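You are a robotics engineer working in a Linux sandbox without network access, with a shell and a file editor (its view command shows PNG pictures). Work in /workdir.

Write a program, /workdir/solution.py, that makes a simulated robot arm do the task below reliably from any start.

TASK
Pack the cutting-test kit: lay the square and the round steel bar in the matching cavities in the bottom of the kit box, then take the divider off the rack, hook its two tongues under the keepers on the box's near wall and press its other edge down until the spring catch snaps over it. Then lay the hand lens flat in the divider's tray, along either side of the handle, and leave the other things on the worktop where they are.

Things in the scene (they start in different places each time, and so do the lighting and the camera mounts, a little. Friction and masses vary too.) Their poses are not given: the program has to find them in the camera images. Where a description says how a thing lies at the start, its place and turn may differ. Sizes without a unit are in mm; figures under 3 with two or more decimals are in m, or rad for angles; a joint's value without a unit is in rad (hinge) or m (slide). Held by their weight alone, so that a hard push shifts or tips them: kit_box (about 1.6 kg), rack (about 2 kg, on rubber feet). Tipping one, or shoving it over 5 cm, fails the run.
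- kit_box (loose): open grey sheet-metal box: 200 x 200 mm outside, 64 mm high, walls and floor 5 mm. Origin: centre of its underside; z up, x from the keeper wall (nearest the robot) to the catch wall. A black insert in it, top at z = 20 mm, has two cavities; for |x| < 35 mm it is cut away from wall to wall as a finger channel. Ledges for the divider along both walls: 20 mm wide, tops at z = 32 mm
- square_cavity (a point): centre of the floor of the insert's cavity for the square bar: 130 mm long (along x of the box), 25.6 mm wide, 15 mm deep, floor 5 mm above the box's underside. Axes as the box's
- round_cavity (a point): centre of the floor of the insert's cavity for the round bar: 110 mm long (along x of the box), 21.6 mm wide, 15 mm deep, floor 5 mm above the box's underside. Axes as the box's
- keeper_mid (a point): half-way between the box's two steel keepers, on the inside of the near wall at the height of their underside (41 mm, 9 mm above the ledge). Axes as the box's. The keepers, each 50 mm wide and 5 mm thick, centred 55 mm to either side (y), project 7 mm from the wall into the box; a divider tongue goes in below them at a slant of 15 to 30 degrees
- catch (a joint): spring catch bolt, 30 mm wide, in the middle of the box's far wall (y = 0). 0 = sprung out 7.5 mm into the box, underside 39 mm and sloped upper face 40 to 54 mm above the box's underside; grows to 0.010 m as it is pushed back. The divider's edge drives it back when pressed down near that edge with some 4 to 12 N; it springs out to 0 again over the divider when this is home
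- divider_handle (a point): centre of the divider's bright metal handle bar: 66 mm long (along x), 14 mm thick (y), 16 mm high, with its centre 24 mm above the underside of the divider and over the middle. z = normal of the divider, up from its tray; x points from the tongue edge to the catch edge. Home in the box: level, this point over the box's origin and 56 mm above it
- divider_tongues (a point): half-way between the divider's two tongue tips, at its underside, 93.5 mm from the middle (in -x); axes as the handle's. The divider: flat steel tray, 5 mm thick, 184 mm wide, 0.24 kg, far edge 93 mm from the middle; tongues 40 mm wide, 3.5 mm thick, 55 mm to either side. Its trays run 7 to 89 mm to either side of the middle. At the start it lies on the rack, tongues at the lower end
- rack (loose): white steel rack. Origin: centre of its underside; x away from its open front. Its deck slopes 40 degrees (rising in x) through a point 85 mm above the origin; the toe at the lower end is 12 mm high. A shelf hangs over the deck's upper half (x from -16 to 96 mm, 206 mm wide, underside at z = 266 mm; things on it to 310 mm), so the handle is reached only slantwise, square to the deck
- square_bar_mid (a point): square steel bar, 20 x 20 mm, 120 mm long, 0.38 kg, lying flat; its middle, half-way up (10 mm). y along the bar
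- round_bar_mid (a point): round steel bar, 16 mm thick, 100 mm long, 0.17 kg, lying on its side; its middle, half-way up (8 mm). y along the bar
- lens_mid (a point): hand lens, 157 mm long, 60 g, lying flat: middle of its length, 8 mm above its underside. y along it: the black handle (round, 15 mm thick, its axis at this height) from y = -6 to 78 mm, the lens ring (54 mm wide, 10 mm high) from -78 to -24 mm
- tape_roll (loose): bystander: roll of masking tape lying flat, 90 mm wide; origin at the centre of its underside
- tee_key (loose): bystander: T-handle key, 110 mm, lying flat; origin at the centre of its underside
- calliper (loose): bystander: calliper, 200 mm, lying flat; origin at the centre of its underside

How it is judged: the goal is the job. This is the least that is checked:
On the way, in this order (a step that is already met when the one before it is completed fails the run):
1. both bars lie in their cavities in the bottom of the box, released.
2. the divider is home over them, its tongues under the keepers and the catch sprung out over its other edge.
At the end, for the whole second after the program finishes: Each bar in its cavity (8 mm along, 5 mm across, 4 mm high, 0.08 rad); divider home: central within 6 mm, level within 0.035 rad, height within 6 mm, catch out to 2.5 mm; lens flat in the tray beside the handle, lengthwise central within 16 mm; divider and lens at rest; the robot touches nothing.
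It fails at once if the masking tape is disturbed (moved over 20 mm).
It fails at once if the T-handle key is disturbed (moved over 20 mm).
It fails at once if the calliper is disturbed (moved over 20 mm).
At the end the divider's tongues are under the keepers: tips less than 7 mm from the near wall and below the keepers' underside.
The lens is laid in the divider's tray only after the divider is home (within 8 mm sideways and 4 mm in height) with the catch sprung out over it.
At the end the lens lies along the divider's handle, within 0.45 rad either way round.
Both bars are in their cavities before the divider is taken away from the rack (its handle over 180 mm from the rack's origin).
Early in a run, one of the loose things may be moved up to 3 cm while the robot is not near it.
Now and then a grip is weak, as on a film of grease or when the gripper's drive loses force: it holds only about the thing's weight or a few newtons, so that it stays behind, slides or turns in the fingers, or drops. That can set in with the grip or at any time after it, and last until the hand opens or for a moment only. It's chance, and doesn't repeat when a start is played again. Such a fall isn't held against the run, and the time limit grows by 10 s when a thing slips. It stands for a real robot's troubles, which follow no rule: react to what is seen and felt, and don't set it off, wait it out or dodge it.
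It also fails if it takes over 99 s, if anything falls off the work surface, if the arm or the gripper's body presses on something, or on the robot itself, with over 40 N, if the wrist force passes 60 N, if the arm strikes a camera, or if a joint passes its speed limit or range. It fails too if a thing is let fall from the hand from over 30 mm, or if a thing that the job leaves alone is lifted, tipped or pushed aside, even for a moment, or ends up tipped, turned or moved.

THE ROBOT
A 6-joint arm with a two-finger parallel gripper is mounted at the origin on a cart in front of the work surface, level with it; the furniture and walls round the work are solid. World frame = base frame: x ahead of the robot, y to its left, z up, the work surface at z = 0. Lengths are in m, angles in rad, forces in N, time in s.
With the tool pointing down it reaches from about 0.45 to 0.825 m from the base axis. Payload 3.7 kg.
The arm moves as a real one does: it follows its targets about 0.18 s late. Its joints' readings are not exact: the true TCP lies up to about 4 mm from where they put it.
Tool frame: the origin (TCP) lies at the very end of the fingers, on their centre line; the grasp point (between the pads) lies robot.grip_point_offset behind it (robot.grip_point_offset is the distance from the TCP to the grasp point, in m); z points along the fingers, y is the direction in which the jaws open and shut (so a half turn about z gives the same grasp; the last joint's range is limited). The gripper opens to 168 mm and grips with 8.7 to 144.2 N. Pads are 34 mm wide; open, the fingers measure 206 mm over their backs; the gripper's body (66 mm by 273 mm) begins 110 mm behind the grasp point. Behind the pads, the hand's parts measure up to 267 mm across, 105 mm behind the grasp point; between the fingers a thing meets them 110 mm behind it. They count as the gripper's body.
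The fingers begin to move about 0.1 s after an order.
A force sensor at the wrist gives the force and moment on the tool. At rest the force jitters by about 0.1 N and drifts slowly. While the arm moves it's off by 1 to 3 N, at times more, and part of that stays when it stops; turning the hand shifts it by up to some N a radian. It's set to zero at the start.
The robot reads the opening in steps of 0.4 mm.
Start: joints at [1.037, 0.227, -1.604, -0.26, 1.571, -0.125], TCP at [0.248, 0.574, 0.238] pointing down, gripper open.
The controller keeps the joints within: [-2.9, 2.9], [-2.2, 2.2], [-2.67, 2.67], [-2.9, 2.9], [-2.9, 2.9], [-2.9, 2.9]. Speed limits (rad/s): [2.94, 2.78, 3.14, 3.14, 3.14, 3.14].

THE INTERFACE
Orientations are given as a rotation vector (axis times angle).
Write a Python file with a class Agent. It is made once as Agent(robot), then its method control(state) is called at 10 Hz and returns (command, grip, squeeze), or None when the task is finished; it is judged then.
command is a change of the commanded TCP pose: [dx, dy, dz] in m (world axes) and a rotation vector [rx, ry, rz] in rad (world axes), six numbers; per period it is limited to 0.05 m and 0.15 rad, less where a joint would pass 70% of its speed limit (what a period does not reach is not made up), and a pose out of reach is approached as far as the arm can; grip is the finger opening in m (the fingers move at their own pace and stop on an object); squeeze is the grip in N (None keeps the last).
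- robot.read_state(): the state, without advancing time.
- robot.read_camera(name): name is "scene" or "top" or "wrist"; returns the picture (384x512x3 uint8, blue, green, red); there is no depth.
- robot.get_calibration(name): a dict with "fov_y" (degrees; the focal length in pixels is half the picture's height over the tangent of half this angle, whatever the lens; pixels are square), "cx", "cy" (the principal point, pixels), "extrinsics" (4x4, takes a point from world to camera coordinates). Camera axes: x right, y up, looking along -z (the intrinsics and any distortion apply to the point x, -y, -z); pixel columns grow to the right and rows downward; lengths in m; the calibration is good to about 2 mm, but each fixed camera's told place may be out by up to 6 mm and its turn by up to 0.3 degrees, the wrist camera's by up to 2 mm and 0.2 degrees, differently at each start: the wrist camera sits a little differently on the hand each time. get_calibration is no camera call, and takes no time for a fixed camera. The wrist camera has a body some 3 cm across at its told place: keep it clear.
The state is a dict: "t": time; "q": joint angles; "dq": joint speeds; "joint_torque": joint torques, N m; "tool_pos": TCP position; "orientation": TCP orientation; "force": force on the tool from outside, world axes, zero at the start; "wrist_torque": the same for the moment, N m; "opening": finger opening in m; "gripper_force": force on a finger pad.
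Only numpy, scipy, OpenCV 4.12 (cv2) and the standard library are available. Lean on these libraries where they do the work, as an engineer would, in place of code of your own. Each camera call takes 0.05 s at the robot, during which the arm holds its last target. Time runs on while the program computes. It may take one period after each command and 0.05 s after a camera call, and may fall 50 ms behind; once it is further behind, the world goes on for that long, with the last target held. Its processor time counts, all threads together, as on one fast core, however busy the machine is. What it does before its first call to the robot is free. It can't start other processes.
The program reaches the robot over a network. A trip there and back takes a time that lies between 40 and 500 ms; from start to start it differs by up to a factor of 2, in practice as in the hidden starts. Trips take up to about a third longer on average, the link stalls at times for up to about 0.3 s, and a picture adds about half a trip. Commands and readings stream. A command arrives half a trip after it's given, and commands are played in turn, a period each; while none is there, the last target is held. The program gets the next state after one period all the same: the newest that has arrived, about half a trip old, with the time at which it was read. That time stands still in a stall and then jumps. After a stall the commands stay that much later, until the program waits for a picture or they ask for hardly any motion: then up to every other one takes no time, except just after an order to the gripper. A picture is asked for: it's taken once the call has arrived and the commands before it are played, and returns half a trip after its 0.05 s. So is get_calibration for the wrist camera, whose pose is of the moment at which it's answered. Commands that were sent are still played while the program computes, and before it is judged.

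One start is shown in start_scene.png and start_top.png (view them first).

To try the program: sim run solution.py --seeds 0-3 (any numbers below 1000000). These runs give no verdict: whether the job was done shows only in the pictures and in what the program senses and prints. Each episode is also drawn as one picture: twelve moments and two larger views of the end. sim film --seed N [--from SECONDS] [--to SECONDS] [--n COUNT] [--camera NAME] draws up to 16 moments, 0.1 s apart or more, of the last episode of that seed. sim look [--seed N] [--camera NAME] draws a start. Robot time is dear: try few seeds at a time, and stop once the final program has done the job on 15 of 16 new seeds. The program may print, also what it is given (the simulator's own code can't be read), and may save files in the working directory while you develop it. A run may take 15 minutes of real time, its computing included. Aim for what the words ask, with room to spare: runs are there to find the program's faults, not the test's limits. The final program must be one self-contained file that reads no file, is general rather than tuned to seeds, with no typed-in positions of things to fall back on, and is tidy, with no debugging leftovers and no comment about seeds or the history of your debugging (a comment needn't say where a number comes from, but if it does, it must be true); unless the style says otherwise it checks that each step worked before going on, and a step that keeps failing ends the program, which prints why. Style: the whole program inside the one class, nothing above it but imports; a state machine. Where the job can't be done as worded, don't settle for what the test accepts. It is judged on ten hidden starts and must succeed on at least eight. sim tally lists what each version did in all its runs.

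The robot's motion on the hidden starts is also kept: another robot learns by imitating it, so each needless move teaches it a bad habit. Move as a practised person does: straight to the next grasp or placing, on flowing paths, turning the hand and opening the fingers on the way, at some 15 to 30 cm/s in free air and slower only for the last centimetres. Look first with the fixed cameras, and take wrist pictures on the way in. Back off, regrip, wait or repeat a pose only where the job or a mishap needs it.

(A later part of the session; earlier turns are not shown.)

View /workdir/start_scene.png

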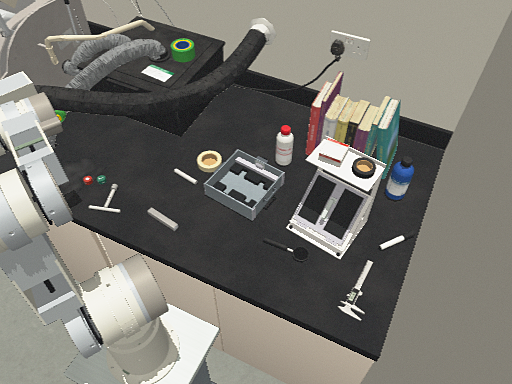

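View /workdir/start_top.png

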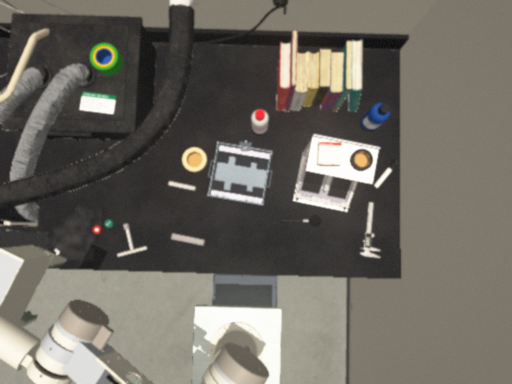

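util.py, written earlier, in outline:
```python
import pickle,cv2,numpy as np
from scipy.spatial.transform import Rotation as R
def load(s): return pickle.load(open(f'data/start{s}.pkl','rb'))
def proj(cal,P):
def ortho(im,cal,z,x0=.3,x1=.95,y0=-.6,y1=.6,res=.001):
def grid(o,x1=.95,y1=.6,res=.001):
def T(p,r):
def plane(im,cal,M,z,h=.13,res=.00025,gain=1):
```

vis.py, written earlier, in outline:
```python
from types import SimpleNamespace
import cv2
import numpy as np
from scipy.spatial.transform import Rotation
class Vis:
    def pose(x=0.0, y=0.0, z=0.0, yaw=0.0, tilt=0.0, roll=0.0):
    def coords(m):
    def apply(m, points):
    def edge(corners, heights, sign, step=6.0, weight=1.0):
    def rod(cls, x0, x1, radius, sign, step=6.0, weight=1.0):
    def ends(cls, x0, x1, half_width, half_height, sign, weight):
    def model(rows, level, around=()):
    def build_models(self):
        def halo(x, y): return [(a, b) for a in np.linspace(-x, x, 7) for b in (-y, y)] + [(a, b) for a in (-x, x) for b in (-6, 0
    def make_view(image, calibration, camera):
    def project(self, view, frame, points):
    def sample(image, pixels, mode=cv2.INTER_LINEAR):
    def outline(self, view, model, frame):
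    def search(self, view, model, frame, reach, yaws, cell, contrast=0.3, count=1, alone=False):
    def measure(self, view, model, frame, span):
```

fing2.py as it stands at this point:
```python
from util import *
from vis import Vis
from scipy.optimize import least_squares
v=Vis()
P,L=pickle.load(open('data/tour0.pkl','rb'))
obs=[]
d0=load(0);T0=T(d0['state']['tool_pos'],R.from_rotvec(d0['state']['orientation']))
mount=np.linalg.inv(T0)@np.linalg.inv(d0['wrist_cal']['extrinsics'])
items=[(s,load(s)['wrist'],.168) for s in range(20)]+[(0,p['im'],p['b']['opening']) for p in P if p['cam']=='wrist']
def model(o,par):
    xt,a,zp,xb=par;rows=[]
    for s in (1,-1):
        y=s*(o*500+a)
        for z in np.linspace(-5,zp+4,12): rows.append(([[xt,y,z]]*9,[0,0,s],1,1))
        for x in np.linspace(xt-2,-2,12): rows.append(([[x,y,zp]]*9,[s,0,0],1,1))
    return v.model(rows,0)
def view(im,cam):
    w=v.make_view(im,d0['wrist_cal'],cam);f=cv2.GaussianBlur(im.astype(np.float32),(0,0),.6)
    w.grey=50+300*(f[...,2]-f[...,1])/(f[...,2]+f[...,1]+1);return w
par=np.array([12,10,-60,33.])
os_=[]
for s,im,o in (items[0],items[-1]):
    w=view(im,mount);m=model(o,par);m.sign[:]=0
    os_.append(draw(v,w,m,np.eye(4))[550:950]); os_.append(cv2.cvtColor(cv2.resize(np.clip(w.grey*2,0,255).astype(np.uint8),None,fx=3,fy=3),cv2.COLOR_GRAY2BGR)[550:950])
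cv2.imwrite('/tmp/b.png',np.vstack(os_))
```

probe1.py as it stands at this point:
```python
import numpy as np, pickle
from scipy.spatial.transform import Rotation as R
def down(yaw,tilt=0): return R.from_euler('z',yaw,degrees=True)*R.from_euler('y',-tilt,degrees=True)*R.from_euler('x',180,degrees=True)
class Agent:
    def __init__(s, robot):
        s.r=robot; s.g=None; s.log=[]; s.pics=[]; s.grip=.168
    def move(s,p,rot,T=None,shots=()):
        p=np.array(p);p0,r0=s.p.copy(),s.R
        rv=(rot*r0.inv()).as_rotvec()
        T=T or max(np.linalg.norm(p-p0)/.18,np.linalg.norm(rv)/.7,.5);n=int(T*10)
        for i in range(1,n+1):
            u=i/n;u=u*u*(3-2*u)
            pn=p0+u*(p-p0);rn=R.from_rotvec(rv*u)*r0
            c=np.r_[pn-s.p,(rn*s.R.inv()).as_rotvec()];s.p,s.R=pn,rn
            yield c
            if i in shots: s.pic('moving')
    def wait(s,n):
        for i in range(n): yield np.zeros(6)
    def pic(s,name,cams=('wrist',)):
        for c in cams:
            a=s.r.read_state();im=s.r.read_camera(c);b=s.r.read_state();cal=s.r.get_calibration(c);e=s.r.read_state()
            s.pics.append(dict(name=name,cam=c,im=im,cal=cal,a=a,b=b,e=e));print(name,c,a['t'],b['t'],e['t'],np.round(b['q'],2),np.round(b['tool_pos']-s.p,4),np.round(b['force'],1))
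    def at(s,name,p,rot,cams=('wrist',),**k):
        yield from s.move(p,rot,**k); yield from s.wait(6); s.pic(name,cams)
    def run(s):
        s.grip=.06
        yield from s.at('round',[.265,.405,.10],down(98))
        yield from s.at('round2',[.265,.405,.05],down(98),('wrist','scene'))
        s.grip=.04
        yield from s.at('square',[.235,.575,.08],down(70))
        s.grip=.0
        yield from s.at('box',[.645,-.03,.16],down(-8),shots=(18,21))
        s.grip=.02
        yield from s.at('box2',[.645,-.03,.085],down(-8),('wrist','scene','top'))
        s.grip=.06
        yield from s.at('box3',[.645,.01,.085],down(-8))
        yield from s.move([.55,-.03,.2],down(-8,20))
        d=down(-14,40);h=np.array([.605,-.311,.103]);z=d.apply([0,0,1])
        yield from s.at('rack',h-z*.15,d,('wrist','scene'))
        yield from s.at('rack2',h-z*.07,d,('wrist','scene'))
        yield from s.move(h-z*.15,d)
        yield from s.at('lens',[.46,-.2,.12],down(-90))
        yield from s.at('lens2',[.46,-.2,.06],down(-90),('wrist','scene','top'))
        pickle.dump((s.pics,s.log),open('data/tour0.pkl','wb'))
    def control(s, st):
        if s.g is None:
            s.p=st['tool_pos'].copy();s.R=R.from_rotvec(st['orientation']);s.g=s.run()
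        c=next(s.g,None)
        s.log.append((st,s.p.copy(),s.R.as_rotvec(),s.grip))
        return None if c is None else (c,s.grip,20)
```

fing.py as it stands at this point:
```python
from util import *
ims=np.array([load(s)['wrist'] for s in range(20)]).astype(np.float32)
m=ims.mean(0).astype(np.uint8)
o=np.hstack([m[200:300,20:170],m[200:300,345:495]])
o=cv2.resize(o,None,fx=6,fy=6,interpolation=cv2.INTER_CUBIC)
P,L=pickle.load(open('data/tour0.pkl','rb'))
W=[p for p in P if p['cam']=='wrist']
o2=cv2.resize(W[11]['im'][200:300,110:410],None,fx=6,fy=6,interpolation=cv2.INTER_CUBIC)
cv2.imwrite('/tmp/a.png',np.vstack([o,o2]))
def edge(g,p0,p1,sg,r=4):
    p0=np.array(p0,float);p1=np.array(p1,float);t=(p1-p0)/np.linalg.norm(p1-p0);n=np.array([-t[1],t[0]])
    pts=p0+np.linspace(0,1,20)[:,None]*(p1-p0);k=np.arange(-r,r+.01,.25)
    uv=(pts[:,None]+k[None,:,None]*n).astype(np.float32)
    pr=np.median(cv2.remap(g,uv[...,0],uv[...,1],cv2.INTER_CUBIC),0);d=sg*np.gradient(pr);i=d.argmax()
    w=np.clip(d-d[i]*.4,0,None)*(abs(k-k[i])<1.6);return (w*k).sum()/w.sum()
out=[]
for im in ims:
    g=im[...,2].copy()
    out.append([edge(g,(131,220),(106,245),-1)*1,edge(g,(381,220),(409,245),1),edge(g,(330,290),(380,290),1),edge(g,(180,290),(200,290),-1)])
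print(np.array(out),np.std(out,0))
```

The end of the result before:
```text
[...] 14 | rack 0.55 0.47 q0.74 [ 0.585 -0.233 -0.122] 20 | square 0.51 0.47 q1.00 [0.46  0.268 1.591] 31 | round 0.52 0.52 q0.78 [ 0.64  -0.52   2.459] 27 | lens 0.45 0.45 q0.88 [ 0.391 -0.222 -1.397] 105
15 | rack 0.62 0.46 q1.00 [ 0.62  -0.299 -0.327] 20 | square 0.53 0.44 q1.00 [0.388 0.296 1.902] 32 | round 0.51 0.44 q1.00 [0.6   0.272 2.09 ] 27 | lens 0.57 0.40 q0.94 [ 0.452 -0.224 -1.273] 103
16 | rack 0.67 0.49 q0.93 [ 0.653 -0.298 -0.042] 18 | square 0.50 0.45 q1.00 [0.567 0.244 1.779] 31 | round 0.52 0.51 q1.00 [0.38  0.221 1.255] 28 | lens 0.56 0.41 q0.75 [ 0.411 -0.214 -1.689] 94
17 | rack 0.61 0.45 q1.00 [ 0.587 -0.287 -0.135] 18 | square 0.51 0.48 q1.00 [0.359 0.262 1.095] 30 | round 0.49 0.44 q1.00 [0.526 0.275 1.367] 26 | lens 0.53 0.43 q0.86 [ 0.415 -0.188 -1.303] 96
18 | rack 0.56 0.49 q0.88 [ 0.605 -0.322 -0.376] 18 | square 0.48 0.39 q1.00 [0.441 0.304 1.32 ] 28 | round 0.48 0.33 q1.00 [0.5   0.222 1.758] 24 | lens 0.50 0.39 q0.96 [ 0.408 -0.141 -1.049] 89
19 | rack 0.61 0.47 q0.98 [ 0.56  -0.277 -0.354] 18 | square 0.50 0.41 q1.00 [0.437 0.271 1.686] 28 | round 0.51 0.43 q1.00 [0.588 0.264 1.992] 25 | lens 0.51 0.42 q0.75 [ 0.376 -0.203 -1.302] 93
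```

```bash
cd /workdir; cat > t4.py <<'E'
from util import *
from vis import Vis
from scipy.interpolate import splprep,splev
v=Vis()
res=pickle.load(open('data/coarse.pkl','rb'))
tck,_=splprep(np.array([(.525,.72,.26),(.555,.6,.26),(.595,.5,.26),(.645,.4,.26),(.72,.3,.265),(.785,.25,.265),(.9,.21,.265)]).T,s=0)
H=np.array(splev(np.linspace(0,1,200),tck)).T
def gap(M):
    p=v.apply(np.linalg.inv(M),H)
    a=np.linalg.norm(np.maximum(np.abs(p-(0,0,.19))-(.033,.1365,.07),0),axis=1).min()
    b=np.linalg.norm(p-(.09,0,.22),axis=1).min()-.02
    return round(1000*(min(a,b)-.035))
for s in range(20):
  for n in('square','round'):
    c=v.coords(res[s,n])
    if c[0]<.5 or c[1]<0: continue
    f=lambda t,r,dy=0:min(gap(v.pose(c[0],c[1],.004+h,c[3]+dy,t,r)) for h in (0,.03,.06))
    print(s,n,c[[0,1,3]],'up',f(0,0),'tilt',[f(t,0) for t in(.2,.35,.5,.7)],'roll',[f(0,-t) for t in(.15,.25,.35)])
E
python3 t4.py
```

```text
0 square [0.5765 0.2349 1.2273] up 20 tilt [58, 88, 111, 135] roll [38, 44, 51]
2 square [0.5934 0.2453 1.6402] up -31 tilt [-2, 20, 42, 70] roll [-10, 3, 16]
3 round [0.5692 0.2853 1.4592] up -29 tilt [2, 26, 49, 77] roll [-10, 2, 13]
4 round [0.5463 0.3062 1.5143] up -29 tilt [-2, 19, 41, 69] roll [-8, 5, 17]
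5 square [0.5125 0.2287 1.9485] up 29 tilt [41, 51, 64, 83] roll [56, 71, 84]
6 square [0.5715 0.2797 1.6669] up -35 tilt [-17, 3, 24, 53] roll [-17, -3, 10]
7 round [0.5528 0.2477 1.8027] up -12 tilt [8, 24, 41, 67] roll [14, 29, 42]
8 round [0.5521 0.2499 1.5282] up 2 tilt [32, 54, 75, 100] roll [22, 34, 46]
9 square [0.5838 0.2152 1.8736] up -15 tilt [5, 22, 40, 66] roll [10, 25, 39]
10 round [0.5445 0.2529 1.9236] up -11 tilt [2, 14, 28, 51] roll [16, 32, 46]
11 round [0.5424 0.2055 1.6412] up 33 tilt [60, 80, 99, 121] roll [54, 67, 78]
12 square [0.5826 0.3309 1.6706] up -35 tilt [-35, -35, -20, 12] roll [-35, -35, -27]
13 square [0.5078 0.2434 1.6472] up 32 tilt [55, 73, 91, 114] roll [55, 68, 80]
15 round [0.5996 0.2717 2.0905] up -35 tilt [-35, -35, -35, -17] roll [-35, -20, -4]
16 square [0.5668 0.2437 1.7795] up -19 tilt [3, 20, 39, 65] roll [6, 21, 34]
17 round [0.5264 0.2746 1.3666] up 18 tilt [50, 72, 93, 117] roll [35, 46, 55]
18 round [0.5004 0.2219 1.7578] up 47 tilt [66, 82, 98, 119] roll [71, 85, 97]
19 round [0.5878 0.2642 1.992 ] up -35 tilt [-35, -30, -15, 10] roll [-25, -8, 7]
```

```bash
cd /workdir; python3 - <<'E'
s=open('probe1.py').read()
a=s.index('    def run(s):');b=s.index('    def control')
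s=s[:a]+'''    def creep(s,d,n,lim):
        f0=s.st['force'].copy()
        for i in range(n):
            df=s.st['force']-f0
            print(np.round(s.p,4),np.round(s.st['tool_pos'],4),np.round(df,1))
            if np.linalg.norm(df)>lim: break
            s.p=s.p+d; yield np.r_[d,0,0,0]
        for i in range(6):
            yield np.zeros(6)
            print('h',np.round(s.p,4),np.round(s.st['tool_pos'],4),np.round(s.st['force']-f0,1))
    def run(s):
        s.grip=.05
        yield from s.at('a',[.45,.30,.22],down(45),('wrist','scene'))
        yield from s.at('b',[.50,.27,.16],down(45),('wrist',))
        yield from s.at('c',[.47,.28,.035],down(95),('wrist','scene'))
        yield from s.creep(np.array([.003,0,0]),36,6)
        s.pic('d',('wrist','scene','top'))
        yield from s.at('e',[.46,.2,.035],down(95))
        yield from s.at('f',[.46,.2,.008],down(95))
        yield from s.creep(np.array([0,0,-.001]),16,4)
        yield from s.at('g',[.46,.2,.035],down(95))
        pickle.dump((s.pics,s.log),open('data/tour6.pkl','wb'))
'''+s[b:].replace("        c=next","        s.st=st\n        c=next")
open('probe2.py','w').write(s)
E
sim run probe2.py --seeds 6; python3 - <<'E'
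from util import *
P,L=pickle.load(open('data/tour6.pkl','rb'))
ims=[(255*(p['im']/255.)**.6).astype(np.uint8) for p in P][:9]
cv2.imwrite('/tmp/a.png',np.vstack([np.hstack(ims[i*3:i*3+3]) for i in range(3)]))
E
```

View /tmp/a.png

```text
seed 6: stopped at 8.87 s: the arm or the gripper's body pressed on something with over 40 N (gripper body/arm wrist3 on hose_black_c5) (8.87 s)
  peaks (forces smoothed over 0.04 s; joint_speed as a share of its limit): {'wrist_N': 43.31, 'joint_speed': 0.32}
  printed:
    a wrist 2.3417 2.65 2.7583 [ 0.44 -0.   -1.92 -0.35  1.57 -0.34] [-0.0001  0.0006  0.0006] [ 0.3 -0.3  0.2]
    a scene 2.7583 2.9583 2.9583 [ 0.44 -0.   -1.92 -0.35  1.57 -0.34] [0.0001 0.0003 0.0005] [ 0.4 -0.4 -0. ]
    b wrist 4.0667 4.3 4.4083 [ 0.36  0.16 -1.95 -0.54  1.57 -0.43] [0.0001 0.0005 0.0013] [0.1 0.  0.1]
    c wrist 6.225 6.475 6.5833 [ 0.39  0.39 -2.15 -0.98  1.57 -1.26] [0.0003 0.0002 0.0009] [-1.   0.2 -0. ]
    c scene 6.5833 6.825 6.825 [ 0.39  0.39 -2.15 -0.98  1.57 -1.26] [0.0001 0.0002 0.0006] [-0.9  0.2 -0.2]
    [0.47  0.28  0.035] [0.4706 0.2802 0.0362] [0. 0. 0.]
    [0.473 0.28  0.035] [0.4701 0.2802 0.0355] [-0.3 -0.1 -0.2]
    [0.476 0.28  0.035] [0.4701 0.2802 0.0355] [-0.2 -0.  -0.2]
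    [0.479 0.28  0.035] [0.4703 0.2803 0.0353] [-0.8 -0.3  0.1]
    [0.482 0.28  0.035] [0.4722 0.2807 0.0353] [-0.4 -0.2 -0.2]
    [0.485 0.28  0.035] [0.4753 0.2807 0.0353] [-0.5  0.7  0.6]
    [0.488 0.28  0.035] [0.4781 0.2804 0.0353] [ 0.  -0.2  0.5]
    [0.491 0.28  0.035] [0.4815 0.2803 0.0353] [-0.1 -0.7 -0.7]
    [0.494 0.28  0.035] [0.4846 0.2802 0.0354] [-0.2 -0.4 -0.5]
    [0.497 0.28  0.035] [0.4871 0.2802 0.0355] [0.  0.6 0.4]
    [0.5   0.28  0.035] [0.4906 0.2802 0.0355] [-0.1 -0.1 -0.2]
    [0.503 0.28  0.035] [0.4936 0.2802 0.0355] [-0.5 -0.4 -0.2]
    [0.506 0.28  0.035] [0.4961 0.2802 0.0355] [ 0.  -0.4 -0.4]
    [0.509 0.28  0.035] [0.4996 0.2802 0.0355] [-0.7 -0.3 -0.1]
    [0.512 0.28  0.035] [0.5029 0.2802 0.0355] [ 0.   0.1 -0.3]
    [0.515 0.28  0.035] [0.5056 0.2802 0.0355] [-0.2  0.  -0.1]
    [0.518 0.28  0.035] [0.5089 0.2802 0.0355] [-0.2  0.8  0.1]
    [0.521 0.28  0.035] [0.5119 0.2802 0.0355] [-0.5  0.2  0.1]
    [0.524 0.28  0.035] [0.5144 0.2802 0.0355] [-0.6  0.1 -0.3]
    [0.527 0.28  0.035] [0.5174 0.2802 0.0355] [-0.2 -0.1  0.9]
seed 6 drawn, picture: /workdir/pics/film_22_6.png
1 run
Traceback (most recent call last):
  File "<stdin>", line 2, in <module>
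FileNotFoundError: [Errno 2] No such file or directory: 'data/tour6.pkl'
```

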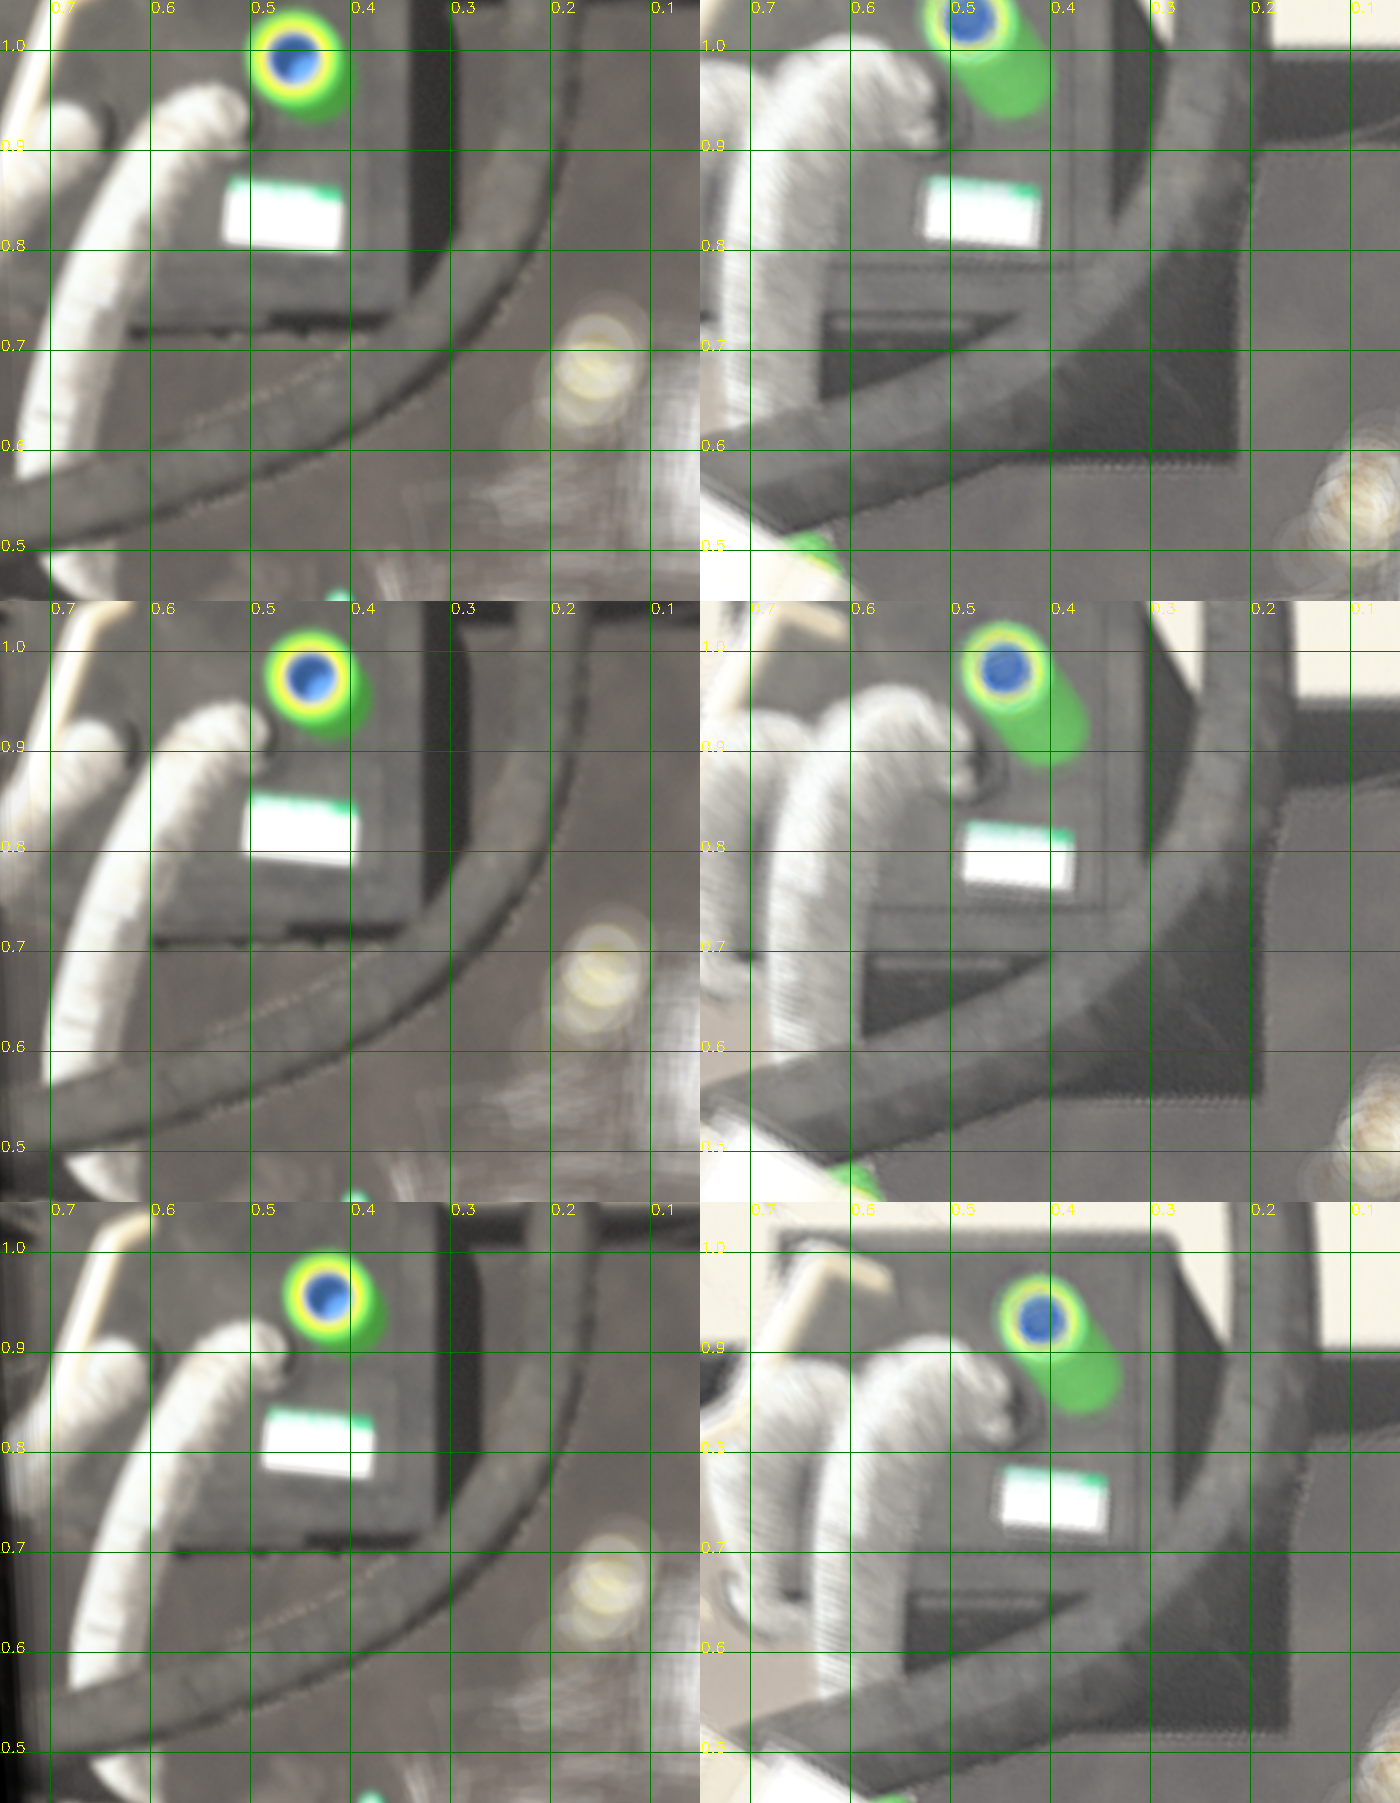

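```bash
cd /workdir; python3 - <<'E'
s=open('probe2.py').read()
a=s.index("        yield from s.at('a'");b=s.index("        pickle.dump")
s=s[:a]+'''        yield from s.at('a',[.42,.33,.24],down(45),('wrist',))
        yield from s.at('b',[.50,.24,.22],down(35),('wrist',))
        yield from s.at('b',[.58,.14,.22],down(30),('wrist',))
        yield from s.at('c',[.50,.18,.12],down(40,25),('wrist',))
        yield from s.at('c',[.42,.28,.12],down(45,25),('wrist',))
        yield from s.at('e',[.46,.2,.06],down(80))
        yield from s.at('f',[.46,.2,.006],down(80))
        yield from s.creep(np.array([0,0,-.0004]),30,2.5)
        yield from s.at('g',[.46,.2,.035],down(80))
'''+s[b:]
open('probe2.py','w').write(s)
E
sim run probe2.py --seeds 6; cat >> t4.py <<'E'
print('contact',gap(v.pose(.5195,.28,.0355,np.radians(95))))
P,L=pickle.load(open('data/tour6.pkl','rb'))
ims=[]
for p in P[:6]:
    o=cv2.resize((255*(p['im']/255.)**.5).astype(np.uint8),None,fx=1.3,fy=1.3)
    c=np.linalg.inv(p['cal']['extrinsics'])[:3,3];n=np.cross(np.gradient(H,axis=0),H-c);n/=np.linalg.norm(n,axis=1)[:,None]
    ok=(H@p['cal']['extrinsics'][2,:3]+p['cal']['extrinsics'][2,3])<-.03
    for k in (-1,1):
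        for u in proj(p['cal'],(H+k*.035*n)[ok]): cv2.circle(o,tuple(int(x*1.3) for x in u),1,(0,0,255),-1)
    ims.append(o)
cv2.imwrite('/tmp/a.png',np.vstack([np.hstack(ims[i*3:i*3+3]) for i in range(2)]))
E
python3 t4.py | tail -1
```

View /tmp/a.png

```text
seed 6: ran (19.23 s)
  peaks (forces smoothed over 0.04 s; joint_speed as a share of its limit): {'wrist_N': 3.5, 'joint_speed': 0.68}
  printed:
    a wrist 2.1417 2.4417 2.5583 [ 0.52 -0.04 -1.9  -0.28  1.57 -0.27] [-0.0002  0.0006  0.0005] [-0.2 -0.3 -0.1]
    b wrist 3.7333 3.9833 4.125 [ 0.31  0.04 -1.88 -0.35  1.57 -0.3 ] [-0.0002  0.0008  0.0007] [ 0.2 -0.2 -0.7]
    b wrist 5.4167 5.675 5.7833 [ 0.11  0.16 -1.74 -0.33  1.57 -0.42] [-0.      0.0006  0.0007] [ 0.8 -0.3  0.4]
    c wrist 7.1083 7.3583 7.4917 [ 0.05  0.21 -2.53 -1.5   1.81 -0.6 ] [ 0.0066 -0.0022  0.0062] [ 0.1 -0.4  1.1]
    c wrist 8.7833 9.0333 9.1667 [ 0.31  0.19 -2.64 -1.62  1.75 -0.43] [ 0.0065 -0.0025  0.0054] [0.4 0.1 0.9]
    e wrist 10.75 11.0917 11.225 [ 0.26  0.22 -2.26 -0.89  1.55 -1.12] [ 0.0061 -0.0022  0.0054] [-1.2  0.2  0.1]
    f wrist 12.225 12.625 12.7667 [ 0.26  0.39 -2.28 -1.1   1.55 -1.12] [ 0.0065 -0.0021  0.0059] [-0.2 -0.5  0.1]
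    [0.46  0.2   0.006] [0.4668 0.198  0.0123] [0. 0. 0.]
    [0.46   0.2    0.0056] [0.4662 0.1978 0.0114] [ 0.  -0.2 -0.5]
    [0.46   0.2    0.0052] [0.4662 0.1978 0.0114] [ 0.2 -0.2 -0.5]
    [0.46   0.2    0.0048] [0.4663 0.1978 0.0113] [ 0.1 -0.3 -0.8]
    [0.46   0.2    0.0044] [0.4663 0.1979 0.011 ] [ 0.4  0.1 -0.6]
    [0.46  0.2   0.004] [0.4661 0.1978 0.0104] [ 0.1 -0.2 -0.4]
    [0.46   0.2    0.0036] [0.4661 0.1978 0.01  ] [ 0.2 -0.3 -0.4]
    [0.46   0.2    0.0032] [0.4661 0.1978 0.0097] [ 0.1 -0.1 -0.5]
    [0.46   0.2    0.0028] [0.4661 0.1978 0.0093] [ 0.1 -0.2 -0.4]
    [0.46   0.2    0.0024] [0.4662 0.1978 0.0089] [ 0.1 -0.4 -0.2]
    [0.46  0.2   0.002] [0.4662 0.1978 0.0085] [ 0.2 -0.   0. ]
    [0.46   0.2    0.0016] [0.4662 0.1978 0.0082] [ 0.2 -0.4 -0. ]
    [0.46   0.2    0.0012] [0.4662 0.1978 0.0078] [-0.1 -0.3 -0.3]
    [0.46   0.2    0.0008] [0.4662 0.1978 0.0073] [ 0.1 -0.2 -0.3]
    [4.6e-01 2.0e-01 4.0e-04] [0.4662 0.1978 0.0069] [ 0.1 -0.1  0.1]
    [ 0.46  0.2  -0.  ] [0.4662 0.1978 0.0066] [ 0.1 -0.1 -0.3]
    [ 4.6e-01  2.0e-01 -4.0e-04] [0.4662 0.1978 0.0061] [0.3 0.  0.1]
    [ 0.46    0.2    -0.0008] [0.4662 0.1978 0.0057] [ 0.1  0.3 -0.2]
    [ 0.46    0.2    -0.0012] [0.4662 0.1978 0.0053] [0.1 0.1 0. ]
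    [ 0.46    0.2    -0.0016] [0.4662 0.1978 0.0052] [0.1 0.3 0.1]
    [ 0.46   0.2   -0.002] [0.4662 0.1978 0.0052] [0.1 0.3 0.1]
    [ 0.46    0.2    -0.0024] [0.4661 0.1978 0.0042] [-0.  -0.   0.3]
    [ 0.46    0.2    -0.0028] [0.4661 0.1978 0.0041] [-0.1  0.2  0.2]
    [ 0.46    0.2    -0.0032] [0.4662 0.1978 0.0041] [ 0.  -0.1  0.3]
    [ 0.46    0.2    -0.0036] [0.4663 0.1978 0.0037] [0.2 0.1 0. ]
    [ 0.46   0.2   -0.004] [0.4662 0.1978 0.0034] [0.3 0.1 0.2]
    [ 0.46    0.2    -0.0044] [0.4662 0.1978 0.0029] [0.2 0.1 0.1]
    [ 0.46    0.2    -0.0048] [0.4661 0.1978 0.0025] [ 0.3  0.5 -0.2]
    [ 0.46    0.2    -0.0052] [0.4661 0.1978 0.0021] [0.1 0.2 0.1]
    [ 0.46    0.2    -0.0056] [0.4662 0.1978 0.0016] [0.1 0.4 0.2]
    h [ 0.46   0.2   -0.006] [0.4662 0.1978 0.0009] [ 0.6  0.1 -0.4]
    h [ 0.46   0.2   -0.006] [0.4662 0.1978 0.0005] [ 0.1  0.1 -0.1]
    h [ 0.46   0.2   -0.006] [4.661e-01 1.978e-01 1.000e-04] [ 0.2  0.1 -0.3]
    h [ 0.46   0.2   -0.006] [ 4.661e-01  1.978e-01 -3.000e-04] [-0.2  0.2 -0.1]
    h [ 0.46   0.2   -0.006] [ 0.4661  0.1978 -0.0006] [ 0.3 -0.  -0.2]
    h [ 0.46   0.2   -0.006] [ 0.4661  0.1978 -0.0007] [-0.1  0.1 -0.1]
    g wrist 17.4417 17.7583 17.8833 [ 0.26  0.3  -2.27 -0.99  1.55 -1.12] [ 0.0059 -0.0023  0.0048] [-0.5  0.4 -0. ]
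seed 6 drawn, picture: /workdir/pics/film_23_6.png
1 run
contact 0
```

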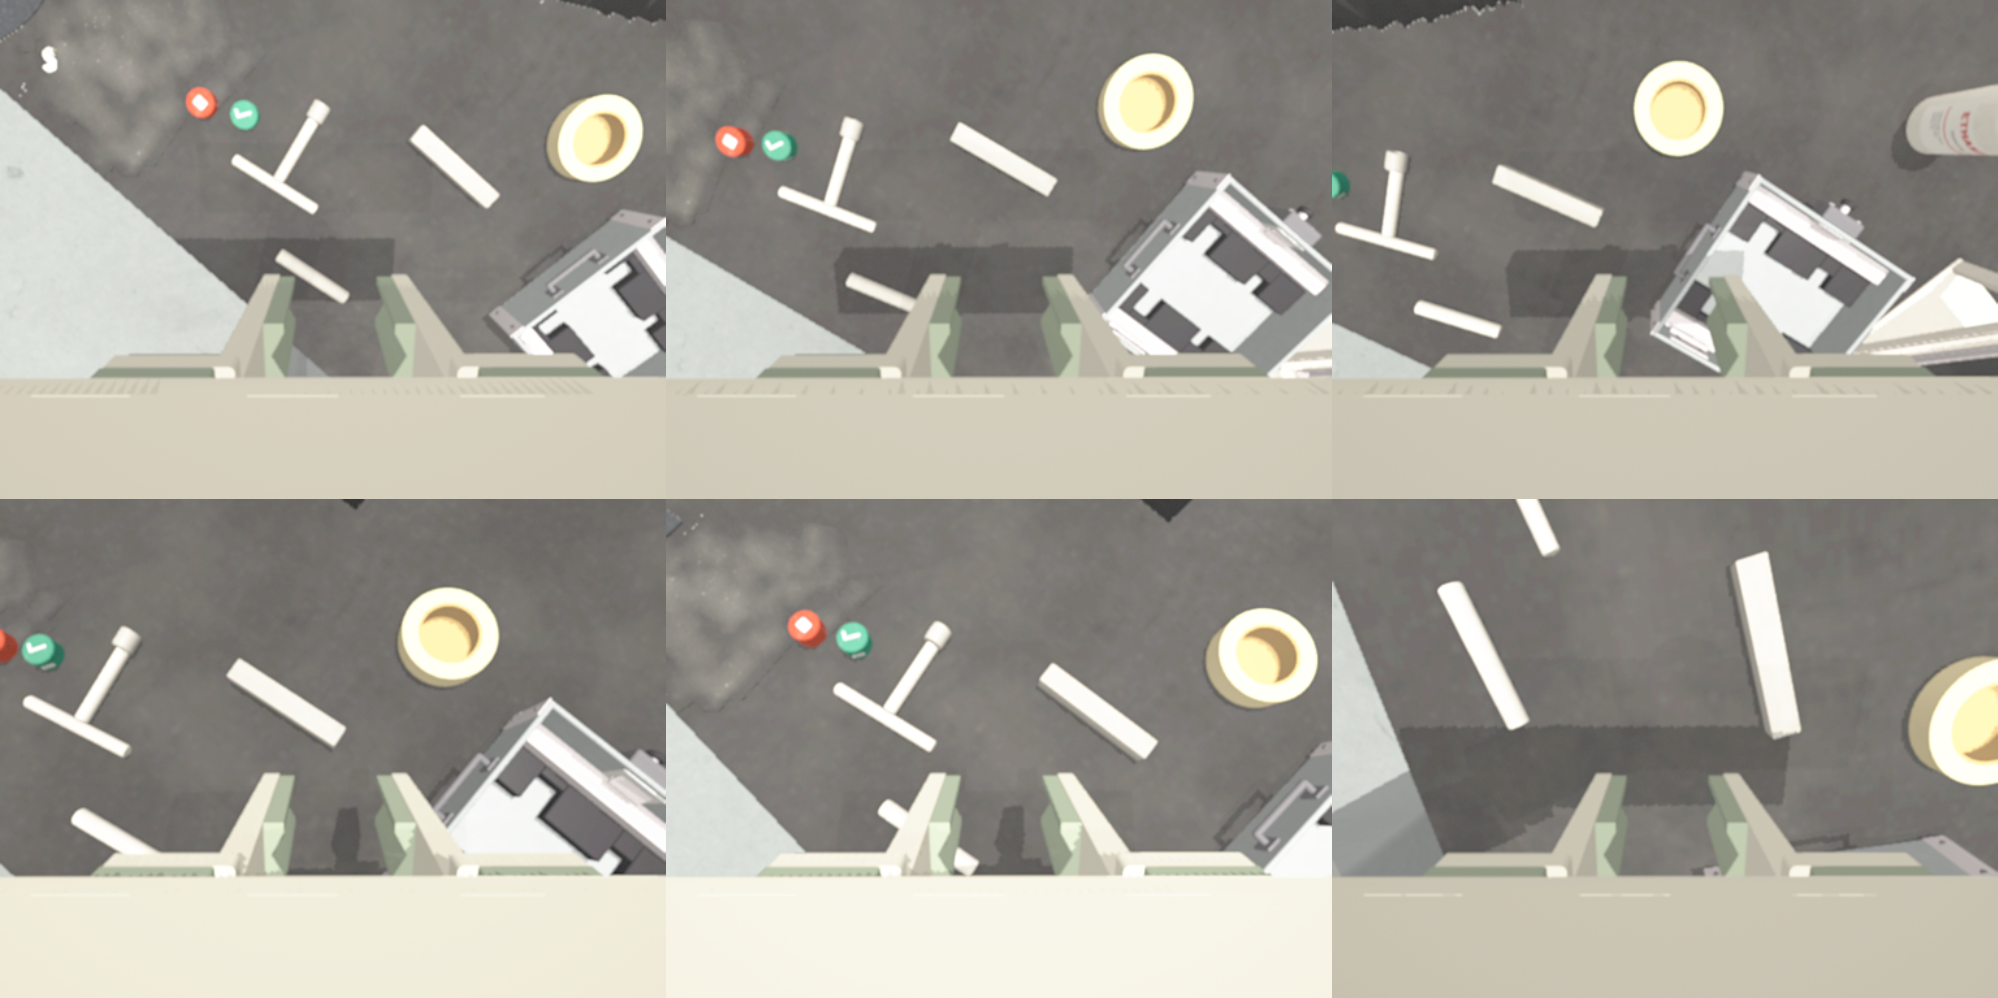

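```bash
cd /workdir; cat > fing2.py <<'E'
from util import *
from vis import Vis
from scipy.optimize import least_squares
v=Vis()
d0=load(0);T0=T(d0['state']['tool_pos'],R.from_rotvec(d0['state']['orientation']))
mount=np.linalg.inv(T0)@np.linalg.inv(d0['wrist_cal']['extrinsics'])
items=[(s,load(s)['wrist'],.168) for s in range(20)]
for s in (0,6):
    P,L=pickle.load(open(f'data/tour{s}.pkl','rb'))
    items+=[(s,p['im'],p['b']['opening']) for p in P if p['cam']=='wrist' and p['b']['opening']>.01]
def model(o,par):
    xt,a,zp,xb,sl=par;rows=[]
    for s in (1,-1):
        y=s*(o*500+a)
        for z in np.linspace(-5,-56,12): rows.append(([[xt+sl*z,y,z]]*9,[0,0,-s],1,1))
        for x in np.linspace(10,-6,12): rows.append(([[x,y,zp]]*9,[-s,0,0],1,1))
        for k in np.linspace(-2,2,5): rows.append(([[xb,s*(o*500+5+k)*.63+2.3*-1,-121.5]]*9,[0,1,0],1,1))
    m=v.model(rows,0);m.sign[:]=0;return m
def view(im,cam):
    w=v.make_view(im,d0['wrist_cal'],cam);f=cv2.GaussianBlur(im.astype(np.float32),(0,0),.6)
    w.grey=50+300*(f[...,2]-f[...,1])/(f[...,2]+f[...,1]+1);return w
par=np.array([12,9.5,-62,33.,0])
obs=[]
for s,im,o in items:
    w=view(im,mount);m=model(o,par)
    pts,px,n,off,found,seen=v.measure(w,m,np.eye(4),6)
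    obs.append((s,o,w,px+off[:,None]*n,n,found))
def res(x):
    out=[]
    for s,o,w,px,n,found in obs:
        d=x[5+6*s:11+6*s];w.camera=mount@T(d[:3]*1e-3,R.from_rotvec(d[3:]*np.radians(.1)))
        out.append((((v.project(w,np.eye(4),model(o,x[:5]).profile[:,0])-px)*n).sum(1))[found]/.3)
    return np.concatenate(out+[x[5:]])
r=least_squares(res,np.r_[par,np.zeros(120)],loss='soft_l1',max_nfev=25)
print(r.x[:5],np.median(np.abs(r.fun[:-120]))*.3);D=r.x[5:].reshape(20,6);print(D,D.mean(0),D.std(0))
E
python3 fing2.py
python3 - <<'E'
s=open('probe2.py').read()
a=s.index("        yield from s.at('a'");b=s.index("        pickle.dump")
s=s[:a]+'''        yield from s.at('a',[.50,.17,.09],down(0),('wrist',),T=3.5)
        yield from s.at('f',[.49,.16,.002],down(95),T=2.5)
        yield from s.creep(np.array([0,0,-.0004]),22,2.5)
        yield from s.move([.49,.16,.03],down(95))
        yield from s.at('f',[.49,.16,.012],down(95,35),T=2)
        yield from s.creep(np.array([0,0,-.0004]),30,2.5)
        yield from s.move([.49,.16,.04],down(95,35))
'''+s[b:].replace('tour6','tour6b')
open('probe3.py','w').write(s.replace("s.grip=.05","s.grip=.03"))
E
sim run probe3.py --seeds 6
```

```text
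[ 13.766    8.5937 -65.4728  33.6453  -0.004 ] 0.10049825289081118
[[-0.7597  0.6354  0.3925  0.2945 -1.8085 -0.5546]
 [ 1.6436  0.3437  0.2891  0.1146 -0.2763 -0.3355]
 [-0.3114  0.7309  0.4093  0.0939 -0.1088  2.7049]
 [ 0.3227 -0.2276 -0.2183 -0.1617 -0.3326  0.0039]
 [ 0.363  -1.172   1.3279 -0.1172 -0.2059 -1.0476]
 [-0.1384 -1.9975  0.3604 -0.1186 -0.0115  1.15  ]
 [ 0.1371 -0.1868 -1.7521  1.9437  1.0285  0.3606]
 [ 0.7048  0.5658 -0.0753 -2.0008 -0.5048 -0.9469]
 [ 0.7987  0.1528 -0.2364  0.1211 -0.4074  1.0601]
 [-0.2491 -0.3349 -0.4282 -0.2341  0.4218  0.2026]
 [ 1.659   0.2822  1.7676  0.4077 -0.3803 -0.3874]
 [-0.1325  0.8952  0.9678  0.1421  0.3308 -0.6377]
 [ 0.4869 -0.6148 -1.2454  0.0243 -0.3992  0.0988]
 [-0.5261 -0.2657 -0.217  -0.3958  0.5444  0.503 ]
 [-0.0191  0.3753  0.3107  0.0687 -0.1252  0.3193]
 [ 1.9533 -0.2622 -1.2242  0.0092 -0.6258  0.3231]
 [ 0.4953  0.6068 -0.4003  0.5079 -0.2928  0.7984]
 [ 0.5326 -1.1565 -1.4041 -0.2974 -0.1059  1.4499]
 [-0.0668  1.0208 -0.4474  0.022  -0.2892  1.1879]
 [ 1.1391  0.0045  0.3275 -0.2758 -0.7114  1.4214]] [ 0.4016 -0.0302 -0.0748  0.0074 -0.213   0.3837] [0.7263 0.7494 0.873  0.6627 0.5507 0.9111]
seed 6: stopped at 9.53 s: the force at the wrist passed 60 N (9.53 s)
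  peaks (forces smoothed over 0.04 s; joint_speed as a share of its limit): {'wrist_N': 60.42, 'joint_speed': 0.32}
  printed:
    a wrist 4.05 4.3417 4.4583 [ 0.18  0.2  -2.18 -0.8   1.57  0.18] [0.0001 0.0003 0.0006] [ 0.8 -1.  -0.2]
    f wrist 7.5583 7.825 7.9417 [ 0.16  0.44 -2.27 -1.14  1.57 -1.49] [0.0001 0.0002 0.0006] [-0.6  0.1  0.4]
    [0.49  0.16  0.002] [0.4903 0.1602 0.0028] [0. 0. 0.]
    [0.49   0.16   0.0016] [0.4901 0.1602 0.0025] [0.1 0.4 0.4]
    [0.49   0.16   0.0012] [0.4901 0.1602 0.0025] [-0.   0.5  0.3]
    [0.49   0.16   0.0008] [0.4902 0.1602 0.0024] [ 0.4  0.6 -0. ]
    [4.9e-01 1.6e-01 4.0e-04] [0.4902 0.1602 0.0021] [-0.2  0.5  0.2]
    [0.49 0.16 0.  ] [0.4901 0.1602 0.0016] [-0.   0.7  0.2]
    [ 4.9e-01  1.6e-01 -4.0e-04] [0.4901 0.1602 0.0012] [0.2 0.5 0.4]
    [ 0.49    0.16   -0.0008] [0.49   0.1602 0.0009] [-0.1  0.5  0.3]
    [ 0.49    0.16   -0.0012] [0.4901 0.1602 0.0005] [0.  0.7 0.4]
    [ 0.49    0.16   -0.0016] [4.901e-01 1.601e-01 1.000e-04] [-0.2  0.6  0.4]
    [ 0.49   0.16  -0.002] [ 4.901e-01  1.601e-01 -4.000e-04] [-0.2  0.9  0.2]
    [ 0.49    0.16   -0.0024] [ 0.4901  0.1601 -0.0007] [0.3 0.6 0.2]
    [ 0.49    0.16   -0.0028] [ 0.4901  0.1601 -0.0012] [-0.1  0.5  0. ]
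    [ 0.49    0.16   -0.0032] [ 0.4901  0.1601 -0.0014] [-1.2 -0.3  3.2]
    h [ 0.49    0.16   -0.0032] [ 0.4903  0.1602 -0.0015] [-18.   -4.1  29.3]
    h [ 0.49    0.16   -0.0032] [ 0.4904  0.1602 -0.0015] [-28.8  -6.7  46.7]
seed 6 drawn, picture: /workdir/pics/film_24_6.png
1 run
```

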